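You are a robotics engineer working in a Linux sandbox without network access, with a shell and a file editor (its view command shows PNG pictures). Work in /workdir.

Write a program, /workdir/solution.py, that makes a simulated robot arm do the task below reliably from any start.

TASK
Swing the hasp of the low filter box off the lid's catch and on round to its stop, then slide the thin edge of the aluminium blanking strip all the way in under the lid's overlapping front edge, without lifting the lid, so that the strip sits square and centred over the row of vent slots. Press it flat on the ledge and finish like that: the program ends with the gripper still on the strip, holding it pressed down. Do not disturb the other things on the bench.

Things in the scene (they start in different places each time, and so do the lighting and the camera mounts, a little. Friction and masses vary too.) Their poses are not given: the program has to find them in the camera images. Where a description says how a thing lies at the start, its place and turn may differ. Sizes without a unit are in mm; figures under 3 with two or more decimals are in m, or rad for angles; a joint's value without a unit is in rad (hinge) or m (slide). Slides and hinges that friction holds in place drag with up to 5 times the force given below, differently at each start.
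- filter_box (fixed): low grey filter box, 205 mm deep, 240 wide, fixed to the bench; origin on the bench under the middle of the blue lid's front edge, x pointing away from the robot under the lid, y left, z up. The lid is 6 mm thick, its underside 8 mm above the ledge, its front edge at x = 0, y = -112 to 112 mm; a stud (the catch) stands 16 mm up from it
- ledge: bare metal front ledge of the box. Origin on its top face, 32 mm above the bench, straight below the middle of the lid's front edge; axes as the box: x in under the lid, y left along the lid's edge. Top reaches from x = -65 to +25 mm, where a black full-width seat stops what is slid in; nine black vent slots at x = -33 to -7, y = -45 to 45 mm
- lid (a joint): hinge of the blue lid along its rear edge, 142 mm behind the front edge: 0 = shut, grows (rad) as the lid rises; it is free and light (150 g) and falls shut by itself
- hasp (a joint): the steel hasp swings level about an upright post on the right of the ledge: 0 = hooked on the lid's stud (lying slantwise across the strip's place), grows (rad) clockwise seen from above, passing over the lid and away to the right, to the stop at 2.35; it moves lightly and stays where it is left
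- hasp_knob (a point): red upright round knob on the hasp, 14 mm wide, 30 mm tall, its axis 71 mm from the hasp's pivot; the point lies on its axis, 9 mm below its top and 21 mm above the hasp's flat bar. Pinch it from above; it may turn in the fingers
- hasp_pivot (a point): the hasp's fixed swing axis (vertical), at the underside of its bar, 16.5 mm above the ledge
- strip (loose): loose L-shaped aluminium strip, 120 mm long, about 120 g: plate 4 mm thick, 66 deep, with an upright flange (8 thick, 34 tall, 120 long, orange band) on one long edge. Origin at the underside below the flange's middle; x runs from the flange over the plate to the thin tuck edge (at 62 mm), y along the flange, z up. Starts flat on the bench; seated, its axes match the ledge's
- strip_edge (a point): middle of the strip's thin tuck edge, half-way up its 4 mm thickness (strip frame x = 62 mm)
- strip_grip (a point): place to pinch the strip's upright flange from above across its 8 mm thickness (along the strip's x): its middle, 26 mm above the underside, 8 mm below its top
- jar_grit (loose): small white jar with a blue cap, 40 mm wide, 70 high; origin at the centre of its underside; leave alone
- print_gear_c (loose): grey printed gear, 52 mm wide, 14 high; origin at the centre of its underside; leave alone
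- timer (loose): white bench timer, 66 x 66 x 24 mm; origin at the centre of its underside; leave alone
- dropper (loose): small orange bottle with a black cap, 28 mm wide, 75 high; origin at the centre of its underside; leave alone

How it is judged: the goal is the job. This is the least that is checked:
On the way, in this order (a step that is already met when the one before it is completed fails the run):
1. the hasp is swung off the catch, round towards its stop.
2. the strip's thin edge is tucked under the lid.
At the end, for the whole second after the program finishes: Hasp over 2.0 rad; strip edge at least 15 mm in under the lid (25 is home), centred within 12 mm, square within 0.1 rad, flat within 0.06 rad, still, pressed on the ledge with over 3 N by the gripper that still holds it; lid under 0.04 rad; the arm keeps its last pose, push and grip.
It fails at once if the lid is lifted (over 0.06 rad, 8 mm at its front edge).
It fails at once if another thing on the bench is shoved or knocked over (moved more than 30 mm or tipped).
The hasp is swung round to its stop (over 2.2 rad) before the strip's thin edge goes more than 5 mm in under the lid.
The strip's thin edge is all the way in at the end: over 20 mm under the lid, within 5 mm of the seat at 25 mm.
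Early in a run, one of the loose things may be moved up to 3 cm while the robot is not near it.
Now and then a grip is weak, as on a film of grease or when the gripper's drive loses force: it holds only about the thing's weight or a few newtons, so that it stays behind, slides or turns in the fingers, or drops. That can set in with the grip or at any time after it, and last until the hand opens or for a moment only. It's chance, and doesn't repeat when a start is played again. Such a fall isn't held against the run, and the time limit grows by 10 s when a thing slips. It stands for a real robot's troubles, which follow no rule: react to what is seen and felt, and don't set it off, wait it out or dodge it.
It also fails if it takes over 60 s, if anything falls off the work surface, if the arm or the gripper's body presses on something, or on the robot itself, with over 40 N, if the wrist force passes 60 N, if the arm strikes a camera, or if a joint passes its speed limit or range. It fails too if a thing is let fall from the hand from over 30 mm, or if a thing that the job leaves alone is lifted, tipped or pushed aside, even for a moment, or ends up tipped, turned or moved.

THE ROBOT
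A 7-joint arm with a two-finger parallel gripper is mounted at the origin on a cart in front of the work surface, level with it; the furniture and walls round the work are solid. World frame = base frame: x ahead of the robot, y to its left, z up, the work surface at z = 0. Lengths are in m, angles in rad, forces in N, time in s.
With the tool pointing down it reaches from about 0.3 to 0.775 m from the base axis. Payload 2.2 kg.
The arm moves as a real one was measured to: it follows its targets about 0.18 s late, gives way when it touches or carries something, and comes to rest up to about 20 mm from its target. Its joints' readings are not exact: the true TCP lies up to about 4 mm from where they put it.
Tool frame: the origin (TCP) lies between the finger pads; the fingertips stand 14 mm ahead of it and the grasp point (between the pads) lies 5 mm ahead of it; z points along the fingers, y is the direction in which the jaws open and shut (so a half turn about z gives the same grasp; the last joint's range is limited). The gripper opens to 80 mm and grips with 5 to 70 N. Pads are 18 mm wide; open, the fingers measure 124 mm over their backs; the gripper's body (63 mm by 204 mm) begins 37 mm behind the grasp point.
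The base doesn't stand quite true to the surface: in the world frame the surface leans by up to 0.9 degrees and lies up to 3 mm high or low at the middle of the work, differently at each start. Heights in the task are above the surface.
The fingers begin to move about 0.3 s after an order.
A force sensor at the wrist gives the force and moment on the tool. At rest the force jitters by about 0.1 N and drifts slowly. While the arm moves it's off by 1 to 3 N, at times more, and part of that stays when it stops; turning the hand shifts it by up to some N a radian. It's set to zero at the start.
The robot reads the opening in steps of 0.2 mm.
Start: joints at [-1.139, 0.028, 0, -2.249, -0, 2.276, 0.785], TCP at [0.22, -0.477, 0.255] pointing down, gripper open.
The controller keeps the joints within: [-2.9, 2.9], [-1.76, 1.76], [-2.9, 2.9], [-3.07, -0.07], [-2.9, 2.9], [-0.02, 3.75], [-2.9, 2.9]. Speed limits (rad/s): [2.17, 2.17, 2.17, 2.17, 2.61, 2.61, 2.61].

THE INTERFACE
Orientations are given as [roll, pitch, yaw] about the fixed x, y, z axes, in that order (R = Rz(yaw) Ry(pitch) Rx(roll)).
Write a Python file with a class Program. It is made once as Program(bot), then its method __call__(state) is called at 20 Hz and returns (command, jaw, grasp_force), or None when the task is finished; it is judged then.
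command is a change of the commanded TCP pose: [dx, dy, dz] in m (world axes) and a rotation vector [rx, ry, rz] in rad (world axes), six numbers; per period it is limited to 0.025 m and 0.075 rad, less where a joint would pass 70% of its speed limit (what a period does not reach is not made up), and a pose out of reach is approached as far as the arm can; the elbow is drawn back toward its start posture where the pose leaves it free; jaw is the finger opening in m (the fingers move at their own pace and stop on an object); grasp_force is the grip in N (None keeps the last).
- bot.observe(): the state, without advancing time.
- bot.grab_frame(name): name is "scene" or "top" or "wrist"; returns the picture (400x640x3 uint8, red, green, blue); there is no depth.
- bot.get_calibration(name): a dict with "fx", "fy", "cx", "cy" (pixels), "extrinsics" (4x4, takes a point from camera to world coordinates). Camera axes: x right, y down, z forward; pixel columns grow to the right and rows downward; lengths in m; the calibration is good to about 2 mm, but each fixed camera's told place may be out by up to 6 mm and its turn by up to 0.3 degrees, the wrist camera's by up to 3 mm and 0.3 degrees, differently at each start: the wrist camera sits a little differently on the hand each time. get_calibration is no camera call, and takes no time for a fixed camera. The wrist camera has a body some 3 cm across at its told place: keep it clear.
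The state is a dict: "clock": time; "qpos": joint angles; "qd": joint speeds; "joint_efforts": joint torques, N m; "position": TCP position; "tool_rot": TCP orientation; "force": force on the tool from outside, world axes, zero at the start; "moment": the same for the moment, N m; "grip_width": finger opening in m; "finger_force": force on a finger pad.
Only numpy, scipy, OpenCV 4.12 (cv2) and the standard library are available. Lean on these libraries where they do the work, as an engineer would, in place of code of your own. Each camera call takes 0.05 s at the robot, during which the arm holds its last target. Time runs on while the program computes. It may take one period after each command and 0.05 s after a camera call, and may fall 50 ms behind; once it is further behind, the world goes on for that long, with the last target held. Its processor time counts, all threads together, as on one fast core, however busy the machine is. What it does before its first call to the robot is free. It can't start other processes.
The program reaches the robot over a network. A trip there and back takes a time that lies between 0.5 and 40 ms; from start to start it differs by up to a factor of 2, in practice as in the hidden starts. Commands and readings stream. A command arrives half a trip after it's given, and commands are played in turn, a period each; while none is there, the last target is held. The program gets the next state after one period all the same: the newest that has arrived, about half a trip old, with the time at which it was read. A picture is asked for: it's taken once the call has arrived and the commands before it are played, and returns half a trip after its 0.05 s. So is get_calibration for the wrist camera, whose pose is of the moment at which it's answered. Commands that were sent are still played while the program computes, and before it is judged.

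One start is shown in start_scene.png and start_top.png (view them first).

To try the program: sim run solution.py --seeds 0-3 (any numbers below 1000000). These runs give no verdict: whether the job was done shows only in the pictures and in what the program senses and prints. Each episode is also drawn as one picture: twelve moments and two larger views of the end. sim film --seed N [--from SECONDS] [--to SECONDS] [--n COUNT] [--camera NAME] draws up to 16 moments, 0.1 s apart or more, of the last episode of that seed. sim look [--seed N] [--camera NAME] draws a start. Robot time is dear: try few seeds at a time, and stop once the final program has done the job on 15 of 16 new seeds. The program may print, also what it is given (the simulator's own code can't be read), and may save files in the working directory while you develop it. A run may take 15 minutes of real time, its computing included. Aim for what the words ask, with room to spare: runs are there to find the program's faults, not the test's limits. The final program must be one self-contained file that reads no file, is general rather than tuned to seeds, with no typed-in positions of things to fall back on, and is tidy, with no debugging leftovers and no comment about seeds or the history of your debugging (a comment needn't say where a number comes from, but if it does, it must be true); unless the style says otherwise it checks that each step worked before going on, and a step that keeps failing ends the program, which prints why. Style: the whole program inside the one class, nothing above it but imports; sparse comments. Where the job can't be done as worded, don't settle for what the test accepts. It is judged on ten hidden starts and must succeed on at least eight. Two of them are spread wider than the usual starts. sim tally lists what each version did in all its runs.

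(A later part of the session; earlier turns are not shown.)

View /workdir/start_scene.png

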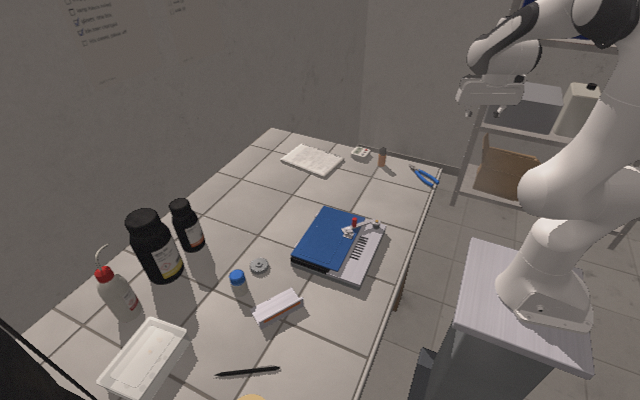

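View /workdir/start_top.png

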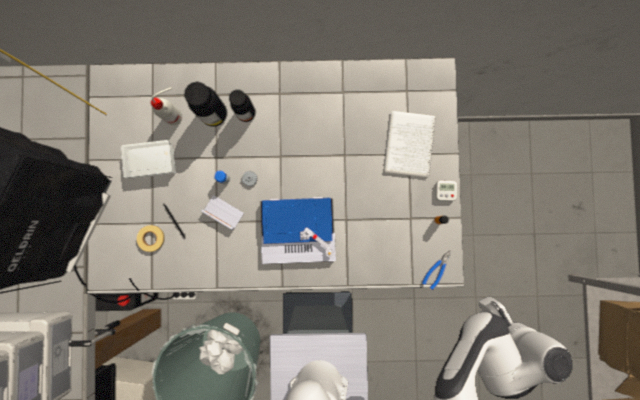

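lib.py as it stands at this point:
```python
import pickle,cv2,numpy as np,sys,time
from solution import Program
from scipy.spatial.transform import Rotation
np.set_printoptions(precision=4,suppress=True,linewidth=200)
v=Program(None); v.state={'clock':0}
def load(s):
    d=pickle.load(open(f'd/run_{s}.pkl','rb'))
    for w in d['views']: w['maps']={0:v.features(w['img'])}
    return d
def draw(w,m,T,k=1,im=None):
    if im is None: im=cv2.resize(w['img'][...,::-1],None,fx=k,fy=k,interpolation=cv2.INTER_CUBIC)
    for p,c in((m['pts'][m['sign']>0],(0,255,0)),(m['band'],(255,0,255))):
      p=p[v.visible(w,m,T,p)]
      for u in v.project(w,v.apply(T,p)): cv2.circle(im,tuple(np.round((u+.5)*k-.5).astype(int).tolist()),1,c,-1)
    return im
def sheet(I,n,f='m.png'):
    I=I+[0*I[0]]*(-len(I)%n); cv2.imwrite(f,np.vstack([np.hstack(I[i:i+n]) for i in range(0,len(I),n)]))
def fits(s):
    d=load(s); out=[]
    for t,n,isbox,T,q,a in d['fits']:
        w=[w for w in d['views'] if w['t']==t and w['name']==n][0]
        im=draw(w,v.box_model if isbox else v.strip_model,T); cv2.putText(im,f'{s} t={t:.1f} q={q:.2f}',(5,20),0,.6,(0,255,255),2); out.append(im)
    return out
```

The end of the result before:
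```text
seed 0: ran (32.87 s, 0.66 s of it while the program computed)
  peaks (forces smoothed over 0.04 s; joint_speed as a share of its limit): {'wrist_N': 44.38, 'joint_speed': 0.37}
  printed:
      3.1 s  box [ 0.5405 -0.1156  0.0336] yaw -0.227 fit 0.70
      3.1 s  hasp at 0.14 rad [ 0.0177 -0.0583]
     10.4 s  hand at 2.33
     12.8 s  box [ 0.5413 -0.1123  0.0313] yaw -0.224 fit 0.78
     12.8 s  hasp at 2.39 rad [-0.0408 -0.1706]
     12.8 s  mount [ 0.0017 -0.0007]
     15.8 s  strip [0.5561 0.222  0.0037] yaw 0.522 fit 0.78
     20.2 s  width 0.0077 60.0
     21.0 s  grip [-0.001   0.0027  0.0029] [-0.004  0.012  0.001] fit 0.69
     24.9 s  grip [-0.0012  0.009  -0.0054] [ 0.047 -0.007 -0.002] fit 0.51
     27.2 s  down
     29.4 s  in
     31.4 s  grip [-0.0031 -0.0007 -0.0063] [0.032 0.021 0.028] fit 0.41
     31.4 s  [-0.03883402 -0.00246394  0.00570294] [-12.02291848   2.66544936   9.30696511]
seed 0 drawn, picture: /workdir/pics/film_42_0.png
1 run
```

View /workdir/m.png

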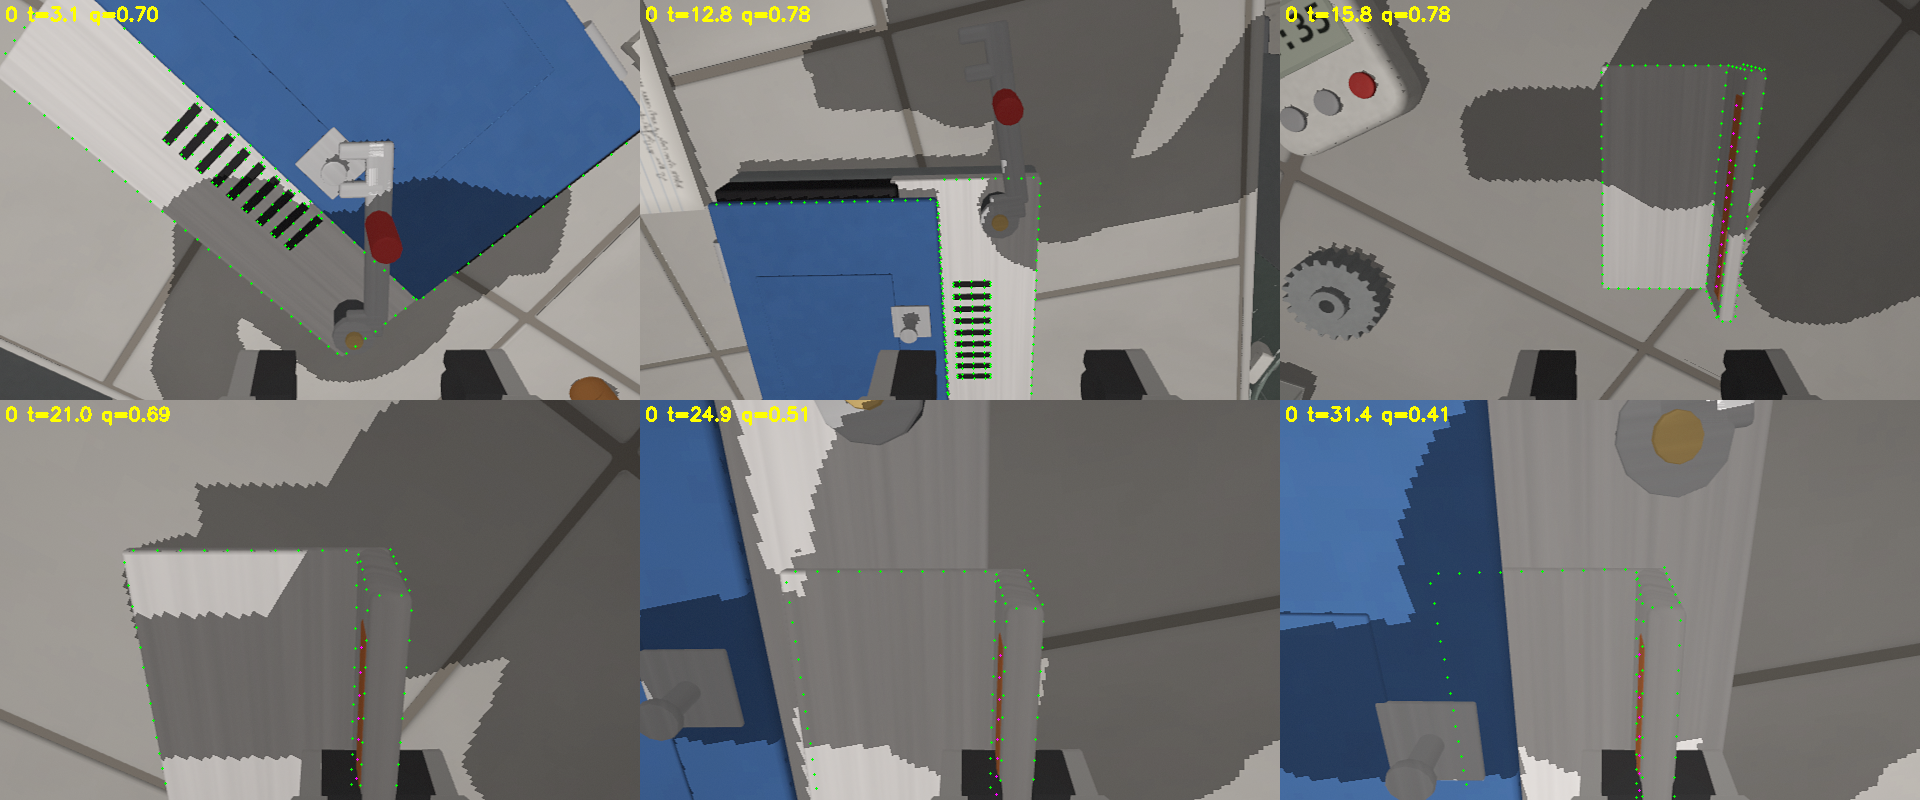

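```bash
cd /workdir; cat > lg.py <<'E'
from lib import *
d=load(sys.argv[1]); v.box=d['box']; a,b,k=float(sys.argv[2]),float(sys.argv[3]),int(sys.argv[4])
for s in [s for s in d['log'] if a<=s['clock']<=b][::k]:
    v.state=s; H=v.hand(); p=v.to_pose(H); R=v.box[:3,:3]; e=p-s['ref']
    f=lambda x,n=1:' '.join(f'{y:6.{n}f}' for y in x)
    print(f"{s['clock']:5.2f} p",f(v.in_box(H)[:3,3]*1e3),'|e',f(e[:3]@R*1e3),f(e[3:]*1e3,0),'|F',f((s['force']-s['zero'])@R),'|M',f(s['moment']@R,2),f"w {s['grip_width']*1e3:.1f} {s['finger_force']:.0f}")
E
python3 lg.py 0 3 11.5 3; echo; python3 lg.py 0 17 32 3
```

View /workdir/pics/film_42_0.png

```text
 3.04 p    9.1  -42.7  136.4 |e   -5.4    0.5   -3.2     -4     -2    -16 |F   -5.6   -6.7   -0.3 |M  -0.24   0.20   0.08 w 40.0 0
 3.34 p    9.3  -43.4  136.0 |e   -5.2    0.1   -2.5     -9     -0    -10 |F   -5.5   -6.9   -0.2 |M  -0.24   0.21   0.09 w 40.0 0
 3.49 p    9.3  -43.6  135.9 |e   -6.0    3.3   10.5    -10      0     25 |F   -5.8   -6.6   -0.2 |M  -0.24   0.22   0.08 w 40.0 0
 3.64 p    8.8  -45.4  133.7 |e   -8.0    8.1   33.5     -9      3     88 |F   -6.1   -6.8   -0.1 |M  -0.22   0.24   0.08 w 40.0 0
 3.79 p    9.6  -50.8  120.4 |e   -8.2    7.5   38.7     -6      1    107 |F   -5.5   -7.2    1.0 |M  -0.23   0.21   0.09 w 40.0 0
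 3.94 p    9.5  -57.5   95.5 |e   -8.6    1.7   17.4     -3      2     63 |F   -6.3   -6.2   -1.3 |M  -0.25   0.23   0.07 w 40.0 0
 4.09 p    8.7  -61.1   76.4 |e   -9.4   -1.9   -1.8      0      7     34 |F   -5.8   -6.5   -1.1 |M  -0.24   0.23   0.07 w 40.0 0
 4.24 p   10.0  -61.4   72.6 |e   -8.1   -2.2   -5.6      2      8     26 |F   -5.7   -6.3   -0.2 |M  -0.22   0.22   0.07 w 40.0 0
 4.39 p   13.0  -60.5   74.7 |e   -5.1   -1.3   -3.5      0      2     21 |F   -6.4   -6.1   -0.7 |M  -0.22   0.22   0.10 w 40.0 0
 4.54 p   16.6  -59.4   77.2 |e   -1.5   -0.2   -0.9     -1     -5     11 |F    0.1    0.1    0.1 |M  -0.21   0.22   0.07 w 40.0 0
 4.69 p   19.1  -58.7   78.9 |e    0.9    0.5    3.1     -3     -9      4 |F   -0.3   -0.3    0.2 |M  -0.21   0.23   0.08 w 40.0 0
 4.84 p   19.6  -58.7   79.2 |e    1.5    0.5   10.9     -3    -10      0 |F   -0.3   -0.0    0.1 |M  -0.21   0.24   0.08 w 40.0 0
 4.99 p   18.8  -59.0   77.3 |e    0.7    0.2   19.3     -3     -6     -1 |F    0.2   -0.1    0.5 |M  -0.22   0.21   0.07 w 40.0 0
 5.14 p   16.7  -59.0   70.0 |e   -1.4    0.2   19.5     -1      2     -2 |F   -0.7   -0.7   -0.5 |M  -0.23   0.22   0.07 w 40.0 0
 5.29 p   15.7  -58.8   59.1 |e   -2.4    0.4   10.9      0      5     -3 |F    0.3   -0.3   -0.1 |M  -0.20   0.23   0.08 w 40.0 0
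 5.44 p   15.7  -58.8   50.3 |e   -2.5    0.4    2.2      2      6     -4 |F   -0.1   -0.3    0.1 |M  -0.22   0.22   0.07 w 40.0 0
 5.59 p   16.4  -58.8   47.3 |e   -1.7    0.4   -0.9      2      7     -5 |F   -0.3   -0.1    0.0 |M  -0.22   0.21   0.08 w 40.0 0
 5.74 p   17.4  -58.8   47.8 |e   -0.7    0.4   -0.4      1      5     -7 |F    0.3   -0.2    0.3 |M  -0.23   0.21   0.08 w 40.0 0
 5.89 p   18.1  -58.7   48.2 |e    0.0    0.5    0.1      1      4     -8 |F    0.0   -0.1    0.2 |M  -0.22   0.20   0.09 w 40.0 0
 6.04 p   18.2  -58.7   48.3 |e    0.1    0.5    0.1      0      4     -9 |F    0.0    0.0    0.1 |M  -0.21   0.21   0.08 w 38.4 0
 6.19 p   18.2  -58.7   48.2 |e    0.1    0.5    0.1      0      4    -11 |F   -0.0    0.0   -0.0 |M  -0.21   0.22   0.06 w 25.2 0
 6.34 p   18.2  -57.9   48.2 |e    0.1    1.3    0.0      0      4    -11 |F   -1.1    0.9    0.5 |M  -0.07   0.41   0.09 w 13.6 20
 6.49 p   18.2  -57.9   48.1 |e    0.0    1.5   -0.0      0      4    -10 |F   -0.0   -0.1    0.4 |M  -0.15   0.42   0.10 w 13.6 20
 6.64 p   18.2  -57.9   48.1 |e   -1.4    3.4   -0.0     -0      4     23 |F   -0.3    0.0    1.2 |M  -0.11   0.47   0.12 w 13.6 20
 6.79 p   18.4  -58.3   48.2 |e   -4.7    8.7    0.1      2      3    109 |F    0.9    0.8   -1.7 |M   0.01   0.17   0.16 w 13.6 20
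 6.94 p   20.2  -61.0   48.2 |e   -7.4   15.6    0.0      3      1    207 |F    1.2    1.0   -1.4 |M  -0.05   0.12   0.19 w 13.6 20
 7.09 p   24.1  -68.1   48.1 |e   -6.8   20.1   -0.0      1     -4    262 |F    0.4    2.2   -0.6 |M   0.05   0.29   0.15 w 13.6 20
 7.24 p   28.1  -78.2   48.0 |e   -4.1   22.0   -0.1     -1     -9    277 |F    0.7    3.5   -1.1 |M   0.19   0.48   0.09 w 13.6 20
 7.39 p   30.4  -89.5   47.9 |e   -1.0   22.7   -0.2     -2    -12    280 |F    0.5    4.5    0.9 |M   0.27   0.52   0.07 w 13.6 20
 7.54 p   30.9 -101.2   47.9 |e    2.3   22.8   -0.3     -3    -11    280 |F    1.2    5.8   -0.3 |M   0.34   0.53   0.06 w 13.6 20
 7.69 p   29.4 -112.7   47.8 |e    5.5   22.4   -0.4     -4    -10    281 |F    0.8    6.4    0.5 |M   0.42   0.55   0.04 w 13.6 20
 7.84 p   26.1 -123.7   47.7 |e    8.9   21.6   -0.4     -2     -5    282 |F   -0.2    8.0    1.5 |M   0.61   1.07   0.09 w 13.6 20
 7.99 p   21.5 -133.5   47.4 |e   12.4   20.6   -0.7      3      5    285 |F   -5.2    9.3    7.7 |M   1.04   1.98   0.20 w 13.6 20
 8.14 p   15.5 -142.0   47.4 |e   16.1   19.4   -0.7      5     10    289 |F   -2.2    9.7    6.0 |M   1.01   1.50   0.22 w 13.6 20
 8.29 p    8.6 -149.5   47.3 |e   19.8   17.6   -0.8      8     14    290 |F    1.5   10.5    5.6 |M   1.05   1.15   0.21 w 13.6 20
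 8.44 p    0.5 -155.8   47.3 |e   21.8   14.6   -0.9     11     18    271 |F    2.8    9.9    5.0 |M   1.08   0.78   0.19 w 13.6 20
 8.59 p   -7.8 -160.6   47.2 |e   20.1   11.2   -0.9     11     18    204 |F    5.2    9.8    4.1 |M   1.00   0.54   0.19 w 13.6 20
 8.74 p  -15.2 -163.6   47.2 |e   14.9    8.5   -0.9      8     17    114 |F    7.1    9.5    4.4 |M   0.94   0.38   0.19 w 13.6 20
 8.89 p  -19.9 -164.9   47.2 |e   10.5    7.3   -0.9      6     15     46 |F    7.1    7.8    3.6 |M   0.71   0.27   0.21 w 13.6 20
 9.04 p  -21.4 -165.3   47.2 |e    8.9    6.9   -0.9      5     14     20 |F    7.0    7.4    4.1 |M   0.67   0.33   0.23 w 13.6 20
 9.19 p  -22.1 -165.4   47.2 |e    8.5    6.8   -0.9      6     14     14 |F    0.2    0.2   -0.1 |M   0.67   0.34   0.23 w 13.6 20
 9.34 p  -22.1 -165.5   47.2 |e   10.2    6.9   -0.9      9     11     31 |F    0.9    0.5   -0.1 |M   0.63   0.25   0.24 w 13.6 20
 9.49 p  -22.5 -165.6   47.2 |e   13.4    7.0   -0.9     10     10     68 |F    0.5    0.5    0.2 |M   0.66   0.35   0.25 w 13.6 20
 9.64 p  -24.3 -166.0   47.2 |e   16.7    6.6   -1.0     10     10    103 |F    2.0   -0.1    0.2 |M   0.62   0.24   0.22 w 13.6 20
 9.79 p  -27.7 -166.6   47.2 |e   18.3    5.7   -1.0      9      9    116 |F    1.4   -0.2    0.2 |M   0.53   0.20   0.23 w 13.6 20
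 9.94 p  -32.2 -167.0   47.2 |e   17.5    4.8   -1.0      9      8     98 |F    1.9   -0.7   -0.2 |M   0.43   0.15   0.23 w 13.6 20
10.09 p  -36.5 -167.2   47.2 |e   14.8    4.3   -0.9      8      8     60 |F    2.9   -0.8   -0.2 |M   0.43   0.07   0.21 w 13.6 20
10.24 p  -37.5 -167.0   47.2 |e   12.9    4.7   -1.0      4      4      9 |F    4.9   -1.6   -1.4 |M   0.37  -0.40   0.26 w 13.6 20
10.39 p  -37.4 -166.9   47.2 |e   13.0    4.8   -1.0      3      4     -2 |F    5.0   -1.6   -1.2 |M   0.39  -0.32   0.25 w 13.6 20
10.54 p  -37.4 -166.9   47.2 |e   13.0    4.8   -1.0      4      4      1 |F    5.1   -1.3   -1.3 |M   0.45  -0.34   0.21 w 13.6 20
10.69 p  -37.4 -166.9   47.2 |e   13.0    4.8   -1.0      5      4      2 |F    4.9   -1.3   -1.2 |M   0.44  -0.31   0.21 w 13.6 20
10.84 p  -38.6 -168.1   46.5 |e   11.9    3.6   -1.6      5      6     -3 |F    4.4   -3.9   -4.7 |M  -0.07  -0.22   0.00 w 19.1 0
10.99 p  -41.7 -171.3   44.9 |e    8.8    0.4   -3.2      5     10     -9 |F    4.2   -3.8   -5.0 |M  -0.09  -0.20   0.01 w 33.4 0
11.14 p  -42.3 -172.1   44.4 |e    8.1   -0.4   -7.2      5     10    -10 |F    4.0   -4.0   -4.7 |M  -0.09  -0.20   0.00 w 39.7 0
11.29 p  -42.2 -171.6   44.2 |e    8.3    0.1  -23.0      5     11    -10 |F    3.8   -4.0   -5.1 |M  -0.08  -0.17   0.01 w 40.0 0
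11.44 p  -40.2 -172.0   48.5 |e   10.3   -0.3  -34.2     -2      6     -9 |F    4.1   -4.3   -6.2 |M  -0.07  -0.19   0.00 w 40.0 0

17.02 p  -53.9  329.7   26.6 |e    7.1   -1.2   -5.7    -16      5    -34 |F   -0.7   -2.6   -4.5 |M  -0.01   0.00   0.00 w 40.0 0
17.17 p  -54.1  330.6   26.7 |e    7.0   -0.3   -5.6    -14      5    -33 |F   -0.6   -2.3   -4.3 |M   0.01  -0.02   0.00 w 40.0 0
17.32 p  -54.5  332.6   27.3 |e    6.6    1.7   -4.9     -9      3    -22 |F   -0.7   -2.2   -4.7 |M   0.03  -0.02  -0.00 w 40.0 0
17.47 p  -55.6  333.5   29.0 |e    5.4    2.6   -3.2     -4      0    -10 |F   -0.5   -2.6   -5.0 |M   0.01  -0.02  -0.01 w 40.0 0
17.62 p  -57.9  332.8   31.2 |e    3.1    1.9   -1.0     -1     -1     -1 |F   -0.9   -1.9   -5.2 |M   0.01   0.00   0.00 w 40.0 0
17.77 p  -60.5  331.7   33.1 |e    0.6    0.8    1.1      1     -1      4 |F   -0.1    0.0    0.1 |M   0.01   0.01   0.00 w 40.0 0
17.92 p  -62.4  331.0   34.0 |e   -1.4    0.2    5.9      3      0      5 |F    0.3    0.3    0.3 |M   0.01   0.01   0.00 w 40.0 0
18.07 p  -63.3  330.6   33.3 |e   -2.3   -0.3   14.2      3      0      5 |F    0.6    0.5    0.7 |M   0.03  -0.03   0.01 w 40.0 0
18.22 p  -64.7  329.3   31.1 |e   -3.7   -1.6   22.0      2     -1      4 |F    0.2   -0.6    0.6 |M   0.01  -0.01  -0.00 w 40.0 0
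18.37 p  -66.0  328.3   24.7 |e   -5.0   -2.6   21.4      2     -2      4 |F    0.6   -0.4    1.6 |M   0.01  -0.03   0.01 w 40.0 0
18.52 p  -67.4  327.3   14.3 |e   -6.4   -3.6   12.0      2     -1      3 |F    0.1   -0.2    0.4 |M   0.01  -0.02   0.00 w 40.0 0
18.67 p  -68.7  326.2    6.4 |e   -7.6   -4.6    4.2      1      1      3 |F    0.2   -0.1   -0.4 |M   0.01   0.00  -0.00 w 40.0 0
18.82 p  -69.0  325.8    4.4 |e   -8.0   -5.1    2.1      1      1      2 |F    0.1    0.1    0.3 |M  -0.00   0.01   0.01 w 40.0 0
18.97 p  -68.6  326.1    4.7 |e   -7.6   -4.8    2.4      1      0      2 |F    0.2   -0.1    0.1 |M   0.01  -0.00  -0.00 w 40.0 0
19.12 p  -66.3  327.5    5.7 |e   -5.3   -3.4    3.4      2     -4      1 |F    0.2   -0.2    0.9 |M   0.01   0.01   0.01 w 40.0 0
19.27 p  -63.1  329.6    5.4 |e   -2.1   -1.3    3.1      4     -8      0 |F   -0.0   -0.0    0.3 |M   0.02   0.00   0.01 w 40.0 0
19.42 p  -60.6  331.3    3.4 |e    0.5    0.4    1.1      4    -10     -0 |F    0.3   -0.2    0.3 |M   0.01  -0.01   0.00 w 40.0 0
19.57 p  -59.2  332.1    1.2 |e    1.8    1.2   -1.1      4    -10     -0 |F    0.7    0.1    0.6 |M   0.02  -0.00   0.01 w 40.0 0
19.72 p  -58.7  332.4    0.4 |e    2.3    1.5   -1.9      4    -10     -0 |F    0.4    0.2    0.8 |M   0.02  -0.01   0.00 w 38.4 0
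19.87 p  -58.5  332.6    0.5 |e    2.5    1.7   -1.8      4    -10     -0 |F    0.4   -0.1    0.7 |M   0.01   0.01   0.02 w 25.2 0
20.02 p  -58.4  332.6    0.5 |e    2.6    1.8   -1.7      4    -10     -0 |F    0.4    0.2    0.9 |M   0.02   0.01   0.01 w 10.2 0
20.17 p  -58.4  332.6    0.5 |e    2.6    1.8   -1.8      4    -10     -0 |F    0.2    0.1    1.4 |M  -0.03   0.07   0.01 w 7.7 60
20.32 p  -58.4  332.7    0.5 |e    2.7    1.8   -6.3      4    -10     -0 |F    0.1   -0.0    1.4 |M  -0.05   0.09   0.00 w 7.7 60
20.47 p  -58.3  332.7    0.6 |e    2.8    1.8  -21.3      4    -10     -0 |F    0.4    0.1   -0.7 |M  -0.02   0.02   0.00 w 7.7 60
20.62 p  -57.0  333.6    2.5 |e    4.0    2.7  -40.1      5    -11     -0 |F    0.8    0.2   -1.8 |M  -0.01   0.02   0.01 w 7.7 60
20.77 p  -54.8  334.9   14.1 |e    6.2    4.0  -43.6      4    -10     -0 |F   -0.3   -0.1   -2.0 |M  -0.02   0.02   0.01 w 7.7 60
20.92 p  -52.2  336.4   34.7 |e    8.8    5.5  -27.5      3    -12     -1 |F    0.1   -0.6   -1.6 |M  -0.00   0.01  -0.00 w 7.7 60
21.19 p  -50.2  338.2   55.1 |e   10.9    7.8   -7.2      4    -15      2 |F    0.5    0.0   -0.0 |M  -0.01   0.02   0.00 w 7.7 60
21.34 p  -50.7  337.8   54.6 |e   10.9   14.4   -7.5      3    -14     36 |F    0.3    0.2   -0.7 |M  -0.00   0.02   0.01 w 7.7 60
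21.49 p  -50.7  335.2   53.3 |e   12.2   31.5   -8.0      3    -10    123 |F   -0.1    0.8   -0.9 |M   0.07   0.02   0.02 w 7.7 60
21.64 p  -50.4  323.9   50.1 |e   14.8   51.7  -10.2      2      1    235 |F    0.7    2.0   -1.2 |M   0.11  -0.03   0.03 w 7.7 60
21.79 p  -50.1  299.9   47.5 |e   17.7   63.9  -11.6     -3     10    300 |F    1.2    1.7   -0.4 |M   0.08  -0.07   0.01 w 7.7 60
21.94 p  -50.9  266.5   46.0 |e   19.1   61.9  -11.9     -6     12    298 |F    2.8    1.5   -0.1 |M   0.06  -0.09   0.00 w 7.7 60
22.09 p  -53.0  229.6   45.4 |e   18.5   44.8  -11.8     -8     14    231 |F    3.5   -1.4   -0.6 |M  -0.05  -0.13  -0.00 w 7.7 60
22.24 p  -56.0  199.8   45.5 |e   16.0   22.0  -11.5     -8     16    137 |F    3.3   -1.9   -0.4 |M  -0.12  -0.14  -0.01 w 7.7 60
22.39 p  -59.1  184.4   46.0 |e   12.9    7.1  -11.0     -8     18     68 |F    3.9   -1.2   -1.3 |M  -0.12  -0.17  -0.00 w 7.7 60
22.54 p  -61.3  181.4   46.5 |e   10.7    8.1  -10.3     -7     18     44 |F    4.3   -0.6   -1.2 |M  -0.00  -0.15   0.00 w 7.7 60
22.69 p  -61.9  180.9   46.5 |e   10.1   23.0   -9.2     -7     18     38 |F    4.5   -0.6   -0.9 |M   0.03  -0.16  -0.01 w 7.7 60
22.84 p  -62.0  174.9   45.5 |e   10.0   45.5   -8.3     -7     17     27 |F    4.8    0.7   -1.0 |M   0.10  -0.16   0.00 w 7.7 60
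22.99 p  -62.3  167.3   45.0 |e    9.7   73.9   -6.4     -1     11     33 |F    2.7   13.9   -1.3 |M   3.42   0.20   0.71 w 7.7 61
23.14 p  -66.1  160.8   45.1 |e    5.9  103.9   -3.9     11      9     59 |F   -3.0   22.8    2.6 |M   5.12   1.32   0.96 w 8.2 62
23.29 p  -73.2  144.1   45.6 |e   -1.2  119.2   -1.3     24     20     86 |F   -9.6   32.0    5.4 |M   7.52   2.62   1.73 w 10.9 79
23.44 p  -79.6  122.9   46.1 |e   -7.6  118.0    0.5     35     30    128 |F  -15.1   40.4    6.5 |M   9.70   3.82   2.78 w 14.3 111
23.59 p  -80.5   95.6   43.3 |e   -8.5   97.7   -1.7     35     28    115 |F    4.7    5.6   -0.4 |M   0.45  -0.09   0.00 w 7.7 60
23.74 p  -67.7   17.5   41.6 |e    4.3   20.2   -3.4     16     13     17 |F    5.0   -4.7   -0.8 |M  -0.58  -0.29  -0.00 w 7.7 60
23.89 p  -67.0  -11.6   41.5 |e    5.0   -8.9   -3.5     12     14    -13 |F    4.6   -3.9   -1.1 |M  -0.39  -0.17  -0.01 w 7.7 60
24.04 p  -67.1   -4.2   41.3 |e    4.9   -1.5   -3.7     15     14      1 |F    4.3   -0.7   -1.3 |M  -0.06  -0.18   0.00 w 7.7 60
24.19 p  -66.6    3.2   41.4 |e    5.4    5.8   -3.6     14     11     17 |F    4.7   -0.7   -0.7 |M  -0.02  -0.17   0.01 w 7.7 60
24.34 p  -66.7    3.9   41.0 |e    5.3    6.6   -4.0      8      6     21 |F    4.9   -1.4   -0.4 |M  -0.05  -0.17  -0.01 w 7.7 60
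24.49 p  -68.1    3.5   39.8 |e    3.9    6.2   -5.2      3      3     16 |F    4.4   -1.3   -0.9 |M  -0.05  -0.15  -0.00 w 7.7 60
24.64 p  -69.9    2.1   39.5 |e    2.1    4.8   -5.5     -1      2      9 |F    4.4   -0.5   -0.9 |M  -0.04  -0.14  -0.00 w 7.7 60
24.79 p  -71.3   -0.6   41.3 |e    0.7    2.1   -3.7     -3      1      3 |F    4.0   -1.1   -0.9 |M  -0.03  -0.13  -0.00 w 7.7 60
24.94 p  -71.8   -3.7   44.3 |e    0.2   -1.0   -0.7     -4     -3     -2 |F   -0.1    0.0    0.0 |M  -0.05  -0.12  -0.00 w 7.7 60
25.22 p  -72.4   -6.0   47.0 |e   -0.4   -1.2    4.0     -4     -7     -4 |F    0.1   -0.2    0.2 |M  -0.05  -0.12  -0.00 w 7.7 60
25.37 p  -72.9   -6.2   46.8 |e   -0.9    3.2    7.8     -4     -6     -4 |F    0.1   -0.0    0.2 |M  -0.03  -0.14   0.01 w 7.7 60
25.52 p  -74.1   -8.1   46.0 |e   -2.1    3.5    9.0     -2     -4     -8 |F    0.2   -0.3    0.2 |M  -0.04  -0.13   0.01 w 7.7 60
25.67 p  -75.4  -11.3   45.1 |e   -3.4    0.3    9.1     -1     -1    -14 |F   -0.2   -0.4    0.6 |M  -0.07  -0.14  -0.00 w 7.7 60
25.82 p  -76.0  -12.8   44.0 |e   -4.0   -1.1    9.5      0      1    -15 |F   -0.1   -0.5    0.7 |M  -0.08  -0.15  -0.00 w 7.7 60
25.97 p  -76.3  -12.3   42.5 |e   -4.3   -0.6    9.5      0      1    -12 |F    0.0   -0.4    0.9 |M  -0.06  -0.14  -0.01 w 7.7 60
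26.12 p  -76.5  -11.5   40.9 |e   -4.5    0.2    9.4      0      1     -9 |F    0.3   -0.4    0.8 |M  -0.04  -0.15  -0.00 w 7.7 60
26.27 p  -76.6  -11.2   39.4 |e   -4.6    0.5    9.4      0      1     -6 |F   -0.1   -0.4    0.3 |M  -0.05  -0.14  -0.01 w 7.7 60
26.42 p  -76.7  -11.2   38.0 |e   -4.7    0.4    9.5     -0      0     -4 |F   -0.0   -0.6    0.4 |M  -0.07  -0.13  -0.01 w 7.7 60
26.57 p  -76.7  -11.4   36.6 |e   -4.7    0.2    9.6     -1     -0     -2 |F   -0.5   -0.5    1.4 |M  -0.10  -0.12  -0.00 w 7.7 60
26.72 p  -75.2  -11.6   36.6 |e   -3.2    0.1   11.1     -1     -2     -1 |F   -0.5   -0.5    1.5 |M  -0.10  -0.10  -0.01 w 7.7 60
26.87 p  -73.7  -11.7   36.4 |e   -1.7   -0.0   12.4     -1     -4     -0 |F   -0.9   -0.6    2.6 |M  -0.16  -0.08  -0.03 w 7.7 60
27.02 p  -72.3  -11.8   36.3 |e   -0.3   -0.1   13.8     -1     -5      1 |F   -0.6   -0.4    3.8 |M  -0.20  -0.04  -0.02 w 7.7 60
27.17 p  -71.4  -11.9   36.2 |e   -0.6   -0.2   14.7     -1     -6      2 |F   -0.8   -0.2    4.6 |M  -0.24  -0.02  -0.04 w 7.7 60
27.32 p  -70.7  -11.9   36.1 |e   -3.5   -0.3   14.5     -1     -6      3 |F   -0.9    0.0    4.8 |M  -0.27   0.03  -0.03 w 7.7 60
27.47 p  -68.5  -12.1   36.1 |e   -4.9   -0.4   14.5     -2     -8      4 |F   -1.2    0.0    5.3 |M  -0.27   0.04  -0.04 w 7.7 60
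27.62 p  -64.8  -12.2   36.1 |e   -4.8   -0.6   14.3     -3    -12      5 |F   -1.2    0.1    5.3 |M  -0.28   0.07  -0.03 w 7.7 60
27.77 p  -63.9  -12.3   35.9 |e   -7.5   -0.6   13.8     -4    -12      9 |F   -5.9   -0.3    8.6 |M  -0.44   1.11   0.10 w 7.7 60
27.92 p  -63.7  -12.4   36.0 |e  -10.9   -0.7   13.5     -4    -10     10 |F   -6.8   -0.5    7.9 |M  -0.42   1.31   0.11 w 7.7 60
28.07 p  -63.3  -12.5   36.0 |e  -14.1   -0.9   13.2     -3     -5     11 |F   -8.6   -0.5    8.3 |M  -0.49   1.64   0.19 w 7.7 60
28.22 p  -62.9  -12.7   35.9 |e  -17.3   -1.0   12.8     -2      1     13 |F  -10.7   -0.5    8.3 |M  -0.56   1.90   0.26 w 7.7 60
28.37 p  -58.6  -12.7   36.5 |e  -16.6   -1.0   13.1     -3     -2     15 |F   -1.4    0.1    1.0 |M  -0.11   0.04  -0.02 w 7.7 60
28.52 p  -46.6  -12.6   35.9 |e   -8.2   -1.0   12.5     -6    -13     16 |F   -1.1   -1.1    4.5 |M  -0.39   0.10  -0.04 w 7.7 60
28.67 p  -39.3  -13.0   35.8 |e   -4.5   -1.3   12.4     -8    -20     15 |F   -3.4    1.0    7.6 |M  -0.18   0.83  -0.12 w 7.7 60
28.82 p  -39.0  -13.0   35.9 |e   -7.8   -1.4   12.2     -5    -13     15 |F   -4.6    0.2    5.8 |M  -0.37   0.90  -0.13 w 7.7 60
28.97 p  -38.8  -13.1   35.9 |e  -11.2   -1.4   12.1     -3     -8     14 |F   -6.4    0.2    7.1 |M  -0.45   1.27  -0.12 w 7.7 60
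29.12 p  -38.6  -13.2   36.1 |e  -14.6   -1.5   11.9     -1     -2     14 |F   -8.6   -0.1    7.6 |M  -0.45   1.62  -0.11 w 7.7 60
29.27 p  -38.5  -13.2   36.2 |e  -18.1   -1.6   11.7      0      3     14 |F  -10.8   -0.4    8.1 |M  -0.48   1.96  -0.09 w 7.7 60
29.42 p  -38.3  -13.3   36.4 |e  -20.0   -1.7   11.8      2      9     14 |F  -12.7   -0.4    9.0 |M  -0.49   2.34  -0.08 w 7.7 60
29.57 p  -38.1  -13.4   36.8 |e  -19.0   -1.7   12.3      4     15     15 |F  -13.9   -0.3    9.0 |M  -0.49   2.56  -0.09 w 7.7 60
29.72 p  -38.0  -13.4   36.8 |e  -18.1   -1.8   12.5      4     16     15 |F  -13.6   -0.3    8.9 |M  -0.51   2.49  -0.11 w 7.7 60
29.87 p  -38.1  -13.4   36.8 |e  -17.2   -1.8   12.6      4     16     15 |F  -13.6   -0.2    9.1 |M  -0.49   2.49  -0.11 w 7.7 60
30.02 p  -38.1  -13.4   36.8 |e  -16.4   -1.8   12.7      4     16     15 |F  -13.6   -0.2    9.1 |M  -0.50   2.47  -0.11 w 7.7 60
30.17 p  -38.1  -13.4   36.8 |e  -15.5   -1.8   12.9      4     16     15 |F  -13.5   -0.2    9.2 |M  -0.49   2.47  -0.11 w 7.7 60
30.32 p  -38.1  -13.4   36.8 |e  -14.7   -1.8   13.0      4     16     15 |F  -13.6   -0.2    9.3 |M  -0.48   2.47  -0.11 w 7.7 60
30.47 p  -38.1  -13.4   36.8 |e  -13.8   -1.8   13.0      4     16     15 |F  -13.5   -0.1    9.3 |M  -0.49   2.46  -0.11 w 7.7 60
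30.62 p  -38.1  -13.4   36.7 |e  -12.9   -1.8   13.1      4     16     15 |F  -13.6   -0.1    9.6 |M  -0.47   2.46  -0.11 w 7.7 60
30.77 p  -38.1  -13.4   36.7 |e  -12.1   -1.8   13.2      4     16     15 |F  -13.6   -0.2    9.5 |M  -0.48   2.45  -0.10 w 7.7 60
30.92 p  -38.1  -13.4   36.7 |e  -11.2   -1.7   13.3      4     16     15 |F  -13.5   -0.1    9.6 |M  -0.49   2.45  -0.11 w 7.7 60
31.07 p  -38.1  -13.4   36.7 |e  -10.4   -1.7   13.3      4     16     15 |F  -13.3   -0.1    9.6 |M  -0.47   2.42  -0.11 w 7.7 60
31.22 p  -38.1  -13.4   36.7 |e   -9.6   -1.7   13.4      4     16     15 |F  -12.8   -0.1    9.5 |M  -0.46   2.30  -0.11 w 7.7 60
31.37 p  -38.1  -13.4   36.7 |e   -8.8   -1.7   13.4      4     16     15 |F  -12.4   -0.1    9.3 |M  -0.47   2.19  -0.10 w 7.7 60
```

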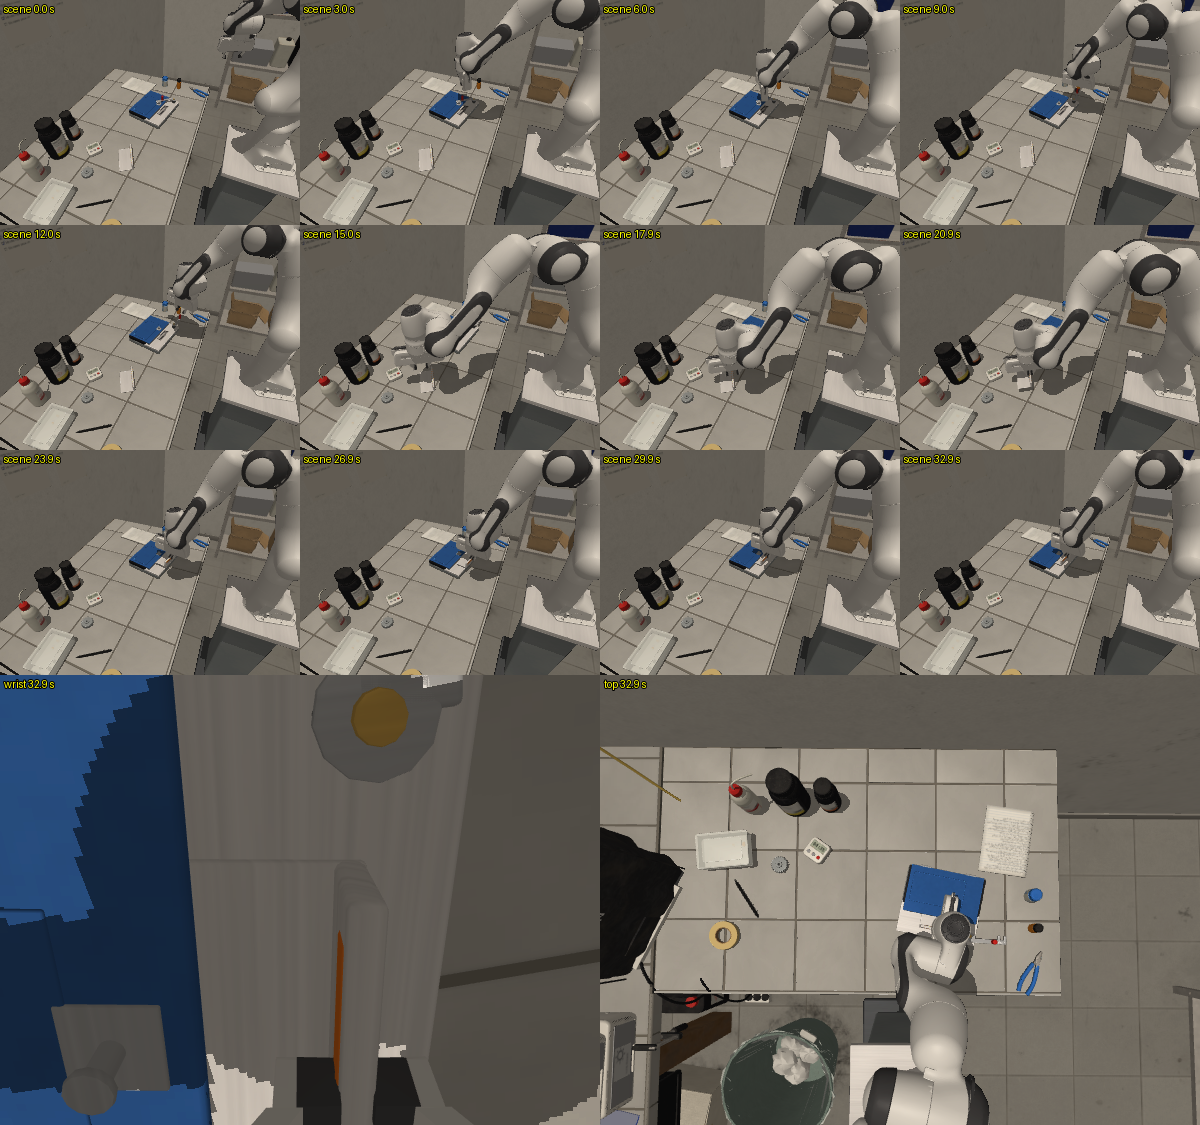

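```bash
cd /workdir; cat > id.py <<'E'
from lib import *
d=load(0); L=[s for s in d['log'] if s['clock']<22.5]
t=np.array([s['clock'] for s in L]); U=np.array([s['ref']+s['bias'] for s in L])
Y=[]
for s in L: v.state=s; Y.append(v.to_pose(v.hand()))
Y=np.array(Y); dU=np.diff(U,axis=0); dY=np.diff(Y,axis=0); N=14
ok=[i for i in range(N,len(dU)) if np.diff(t[i-N:i+2]).max()<.06 and not 6<t[i]<11]
for a in(0,1,2,5):
    A=np.array([dU[i-N:i+1,a][::-1] for i in ok]); b=dY[ok,a]; D=np.diff(np.eye(N+1),axis=0)*np.abs(b).max()*.05
    h=np.linalg.lstsq(np.r_[A,D],np.r_[b,np.zeros(N)],rcond=None)[0]; print(a,h.round(2),h.sum().round(2),(h@np.arange(N+1)/h.sum()).round(2))
# per joint error
def fk(q):
    a=[0,0,0,.0825,-.0825,0,.088];dd=[.333,0,.316,0,.384,0,0];al=np.array([0,-1,1,1,-1,1,1])*np.pi/2
    T=np.eye(4);o=[]
    for i in range(7):
        X=np.eye(4);X[:3,:3]=Rotation.from_euler('x',al[i]).as_matrix();X[0,3]=a[i]
        T=T@X@v.frame(0,0,dd[i],q[i]);o.append(T)
    p=(T@v.frame(0,0,.107+.1034))[:3,3]
    return p,np.array([np.r_[np.cross(F[:3,2],p-F[:3,3]),F[:3,2]] for F in o]).T
print(fk(L[50]['qpos'])[0],L[50]['position'])
for i in range(10,len(L),8):
    s=L[i];J=fk(s['qpos'])[1]; e=.6*U[i-5]+.4*U[i-4]-Y[i]
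    print(round(t[i],1),(np.linalg.pinv(J)@e*1e3).round(0),(s['qd']*10).round(1))
E
python3 id.py
```

```text
0 [-0.08  0.02  0.1   0.07  0.09  0.18  0.22  0.2   0.13  0.08  0.02 -0.02 -0.05 -0.05 -0.01] 0.91 5.36
1 [-0.01  0.03  0.04  0.09  0.19  0.24  0.23  0.16  0.08  0.03  0.02  0.03  0.01 -0.05 -0.09] 1.0 4.41
2 [ 0.07 -0.09 -0.09  0.01  0.19  0.3   0.26  0.15  0.07  0.09  0.14  0.06 -0.15 -0.26  0.19] 0.95 5.88
5 [ 0.01  0.01  0.06  0.2   0.23  0.18  0.12  0.08  0.06  0.04  0.02  0.   -0.03 -0.03  0.05] 1.0 4.83
[ 0.5407 -0.1576  0.1645] [ 0.5407 -0.1576  0.1693]
0.8 [  3. -13.   3. -14.  -0.   9. -11.] [ 1.7  0.   1.5 -1.3 -0.   1.  -3.2]
1.2 [ -1. -36.   0. -32.   2.   8. -38.] [ 4.2  0.   3.  -1.7 -0.   1.8 -5.6]
1.6 [ -1.  16.  -1.  11. -16.   5. -33.] [ 4.   1.7  2.4  0.1 -1.   1.7 -5.6]
2.0 [  0.  41.  -1.  47. -20. -10. -35.] [ 3.7  4.2  1.   3.9 -2.  -0.  -4.2]
2.4 [  1.  15.  -5.  31. -21. -21. -20.] [ 0.6  0.4 -0.7  0.5  0.  -0.  -1. ]
2.8 [  0.  10.   1.  25.  -5. -19. -15.] [ 1.  -0.  -1.   0.1  0.  -0.  -0.1]
3.4 [ -5.   7.   6.  22.  12. -18. -23.] [ 0.2  0.  -0.3  0.   0.   0.  -0. ]
3.8 [ 4. 28. -2. 23.  3.  4. 16.] [ 1.   2.9 -2.  -0.   0.   3.   2.7]
4.2 [  9.   4.  -2.  24.   5. -12.  28.] [ 0.6  0.4 -0.5  0.4  0.4 -0.   0.1]
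4.6 [  7.   5.  -3.  21.   4. -19.  25.] [ 0.6 -0.  -0.5  0.4  0.4  0.   0.4]
5.0 [  7.  14.  -3.  25.   4. -16.  23.] [ 0.4  0.5 -0.4  0.   0.1 -0.  -0. ]
5.4 [ 7. 18. -3. 29.  4. -5. 20.] [ 0.3  1.2 -0.3  0.3  0.1  0.9  0. ]
5.8 [ 5. 11. -2. 22.  4. -6. 15.] [ 0.2 -0.  -0.2  0.1  0.1 -0.   0. ]
6.2 [ 3. 11. -0. 21.  4. -4. 10.] [ 0.2  0.  -0.2 -0.   0.1 -0.  -0. ]
6.6 [ 1. 10.  0. 21.  4. -4.  6.] [ 0.2  0.  -0.2  0.   0.1 -0.  -0. ]
7.0 [  5.  14.  -6.  28.   3. -12.  21.] [ 0.9  0.5 -1.6  0.9  1.4  0.   5.4]
7.4 [  6.  18.  -9.  41.   6. -32.  34.] [ 0.8  0.5 -2.   0.8  1.8 -0.3  8.8]
7.8 [  2.  17.  -8.  36.   8. -26.  33.] [ 0.5  0.  -1.8 -0.   1.6 -0.6  9. ]
8.2 [-1.  6. -8. 11. 13.  8. 32.] [ 0.6 -0.5 -1.5 -1.   1.3 -0.   9.3]
8.6 [ -1.  -8. -10. -16.  17.  29.  31.] [ 0.6 -0.9 -1.1 -1.8  0.7  0.9  8.6]
9.0 [ -4.  -9.  -6. -14.  17.  21.  21.] [-0.  -0.2  0.  -0.3 -0.   0.3  1.2]
9.4 [ -2.  -7.  -6. -12.   6.  20.  10.] [-0.8 -0.1  0.8 -0.1 -0.4  0.1  1. ]
9.8 [ -0. -11.  -8. -18.   5.  21.  13.] [-0.1 -0.5 -0.  -1.  -0.   0.5  4.3]
10.2 [  2. -14.  -9. -23.   6.  17.  20.] [-0.2 -0.   0.3 -0.3 -0.3  0.8  2.5]
10.6 [ -1. -15.  -7. -23.   4.  15.  11.] [-0.8 -0.1  0.8  0.  -0.6  0.   0.4]
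11.0 [  3. -17.  -2. -18.   4.  13.   9.] [-0.9  0.   0.6 -0.2 -0.6  0.1  0.3]
11.4 [  2. -27.  -2. -19.   4.   3.   8.] [-0.2 -0.7  0.2 -0.  -1.   0.   0.8]
11.8 [  4. -30.  -5. -22.  -3. -17.  13.] [-0.6 -1.2  0.4 -0.4 -0.4 -0.6  0.2]
12.2 [  5. -46.  -4. -18.  -6. -28.  10.] [ 0.  -3.8  1.5 -0.  -1.7 -3.8 -0. ]
12.6 [ -2.  -9.   0.   7.  -7. -26. -24.] [ 0.  -1.7  0.5  0.  -0.3 -1.4  0. ]
13.2 [ -2.  -3.  -0.   8.  -4. -22. -23.] [-0.   0.   0.1 -0.  -0.  -0.  -0. ]
13.6 [  5. -12.   3. -12. -11.   2.   1.] [ 2.4 -0.   2.5 -0.9 -0.1 -0.  -0. ]
14.0 [  3.   5.  -2.  -1. -14.  15.  15.] [ 4.   1.3  2.6 -0.  -1.   1.4  2.1]
14.4 [  7.  34.  -4.  42. -13.  -4.  16.] [ 4.4  3.8  1.4  4.  -1.7  0.   1.6]
14.8 [ 12.  40.  -8.  66. -11. -38.  13.] [ 4.1  4.8  0.1  6.2 -1.  -1.6  0.3]
15.2 [  6.  14.  -9.  40. -10. -35.   6.] [ 0.5  0.5 -0.7  0.8  0.  -0.3 -0. ]
15.6 [  2.  10.   2.  32.   3. -32.  -3.] [ 0.7 -0.  -0.7  0.   0.  -0.   0. ]
16.1 [ -7.   8.   9.  30.  15. -30. -15.] [ 0.1  0.  -0.1  0.   0.1 -0.   0. ]
16.5 [-12.   2.  10.  -8.  12.  15. -21.] [ 0.   0.9 -0.9 -3.   0.1  3.7 -0. ]
16.9 [-13. -15.  14. -12.  11.  10. -21.] [-0.   0.4 -0.2 -0.7  0.2  1.  -0.2]
17.3 [-14. -24.  14. -22.   9.   9. -22.] [ 0.1 -0.1 -0.  -0.1  0.5  0.2 -1.1]
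17.7 [-15. -30.  15. -32.  11.  13. -24.] [ 0.  -0.6  0.  -0.8  0.3  0.2 -0.5]
18.1 [-13. -19.  13. -21.  10.  13. -22.] [ 0.3  0.  -0.3 -0.4  0.2  0.5 -0.1]
18.5 [-13.   9.  12.   7.   7.  13. -21.] [ 0.3  1.3 -0.3 -0.   0.1  1.2 -0.1]
18.9 [-12.   7.  13.  16.   7.   2. -21.] [ 0.2 -0.  -0.2  0.1  0.2  0.  -0.1]
19.3 [-12.  20.  13.  34.   7. -13. -21.] [ 0.2  0.7 -0.1  0.9  0.1  0.  -0.1]
19.7 [-12.  13.  13.  31.   7. -23. -21.] [ 0.1  0.1 -0.1  0.1  0.1 -0.  -0.1]
20.1 [-12.  12.  13.  30.   7. -22. -21.] [ 0.1 -0.  -0.1  0.   0.1 -0.  -0.1]
20.5 [-13.   5.  13.  26.   7. -27. -21.] [ 0.  -0.  -0.1  0.2  0.1 -0.  -0.1]
20.9 [-14. -33.  15.  -5.  12. -34. -24.] [ 0.  -2.7 -0.  -0.   0.2 -2.5 -0.1]
21.4 [-12. -20.  13.  -7.  12. -18. -23.] [ 0.1 -0.  -0.4 -0.2  0.6  0.  -0. ]
21.8 [ -4. -50.   3. -50.  18.  16.  13.] [-0.3 -2.1 -2.7 -4.2  2.   1.8  5.8]
22.2 [  1. -45.   3. -43.  26.  18.  26.] [-1.1 -1.6 -1.2 -2.8  0.8  1.   3.7]
```

```bash
cd /workdir; cat > t4.py <<'E'
from lib import *
d=load(0); out=[]
for t,n,isbox,T,q,a in d['fits']:
    w=[w for w in d['views'] if w['t']==t and w['name']==n][0]
    if isbox:
        for k in range(3):
            B,q=v.refine(w,v.box_model,[T]*2,[.001,.001,.001,.01,.01,.005],(2,1)); print(B[:3,3],B[:2,2],q)
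    elif t<22:
        c=.0001; H=w['P']@T@np.array([[0,0,.004],[c,0,-.065],[0,-c,.04],[0,0,1]])
        im=cv2.warpPerspective(w['img'][...,::-1],H,(1300,400),flags=cv2.INTER_CUBIC|cv2.WARP_INVERSE_MAP)
        im=cv2.convertScaleAbs(im,alpha=1.5)
        for x in range(50,1300,100): im[::4,x]=(0,255,0)
        for y in range(0,400,100): im[y,::4]=(0,255,0)
        out.append(im)
w=d['views'][-1]; print(w['img'][60:100,420:440].std((0,1)),np.diff(w['img'][60:100,420:440].astype(float),axis=0).std((0,1)))
m=w['maps'][0]; out.append(np.hstack([cv2.convertScaleAbs(w['img'][...,::-1],alpha=3,beta=-200),np.zeros((400,20,3),np.uint8),(np.dstack([np.hypot(m[...,0],m[...,1])]*2+[m[...,2]])*255).clip(0,255).astype(np.uint8)]))
sheet(out,1)
E
python3 t4.py
```

View /workdir/m.png

```text
[ 0.5401 -0.1155  0.0323] [0.0104 0.0069] 0.7411997635687754
[ 0.5402 -0.1155  0.0325] [0.0126 0.0093] 0.7369337500215201
[ 0.5401 -0.1155  0.0322] [0.0108 0.0073] 0.7415384955370032
[ 0.5414 -0.1125  0.0314] [-0.0002  0.0012] 0.7765396170389288
[ 0.5414 -0.1121  0.031 ] [0.0029 0.0005] 0.7807604397563874
[ 0.5414 -0.1118  0.0306] [ 0.0021 -0.0035] 0.7807350078109565
[11.7753 10.6782  9.8347] [2.9094 2.7374 2.5528]
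```

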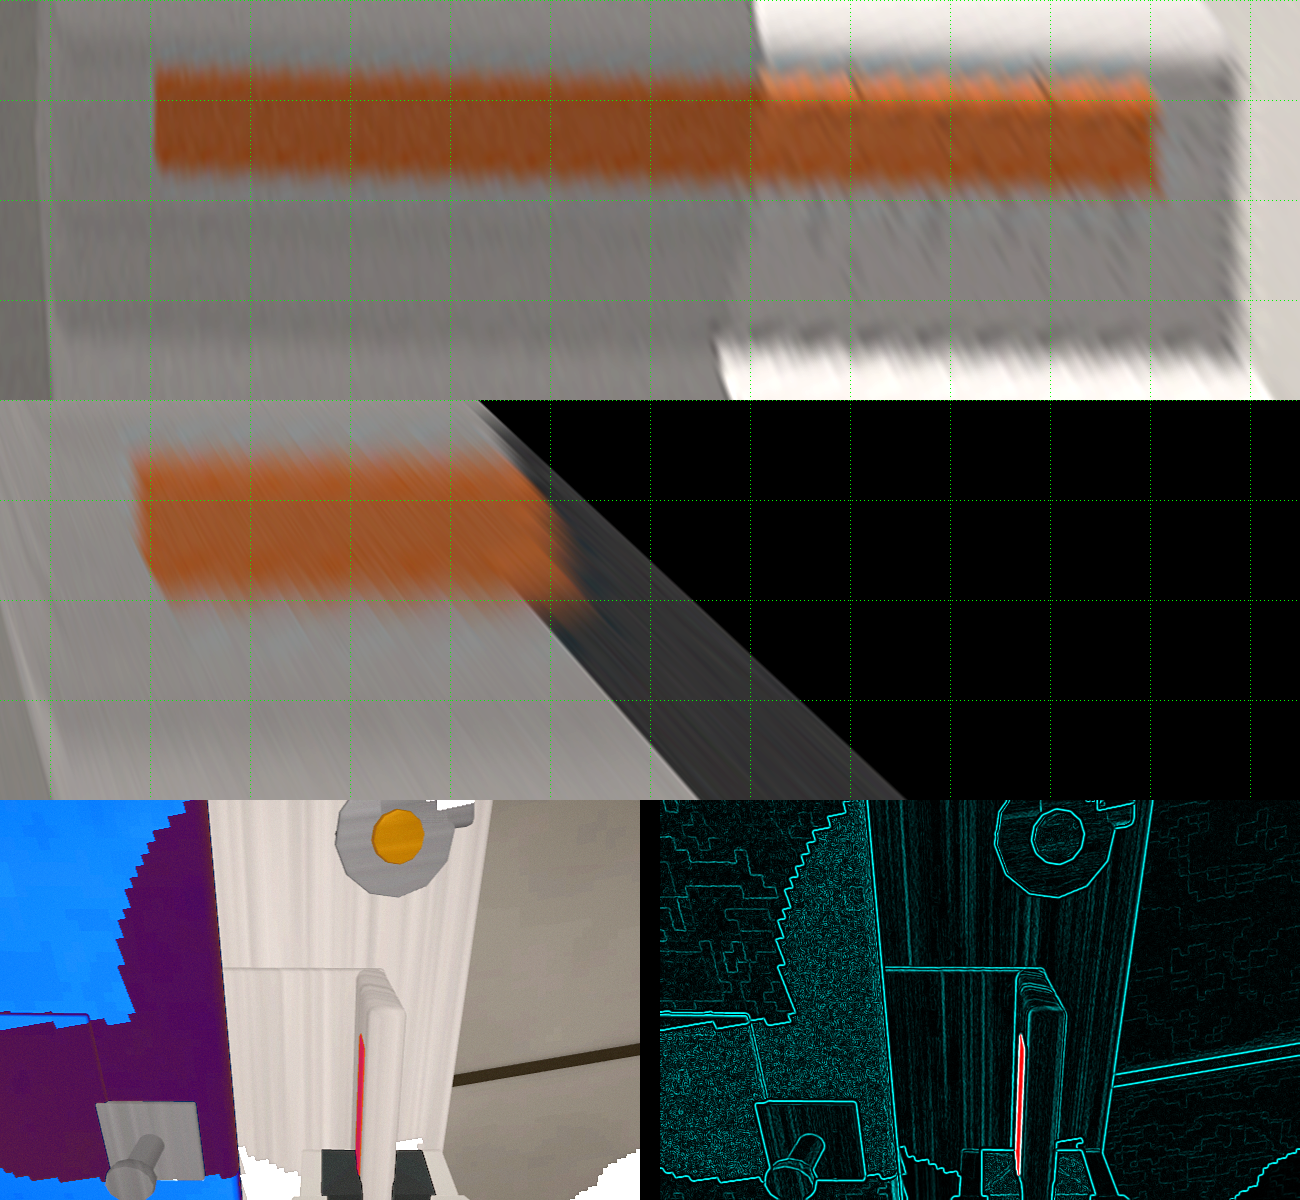

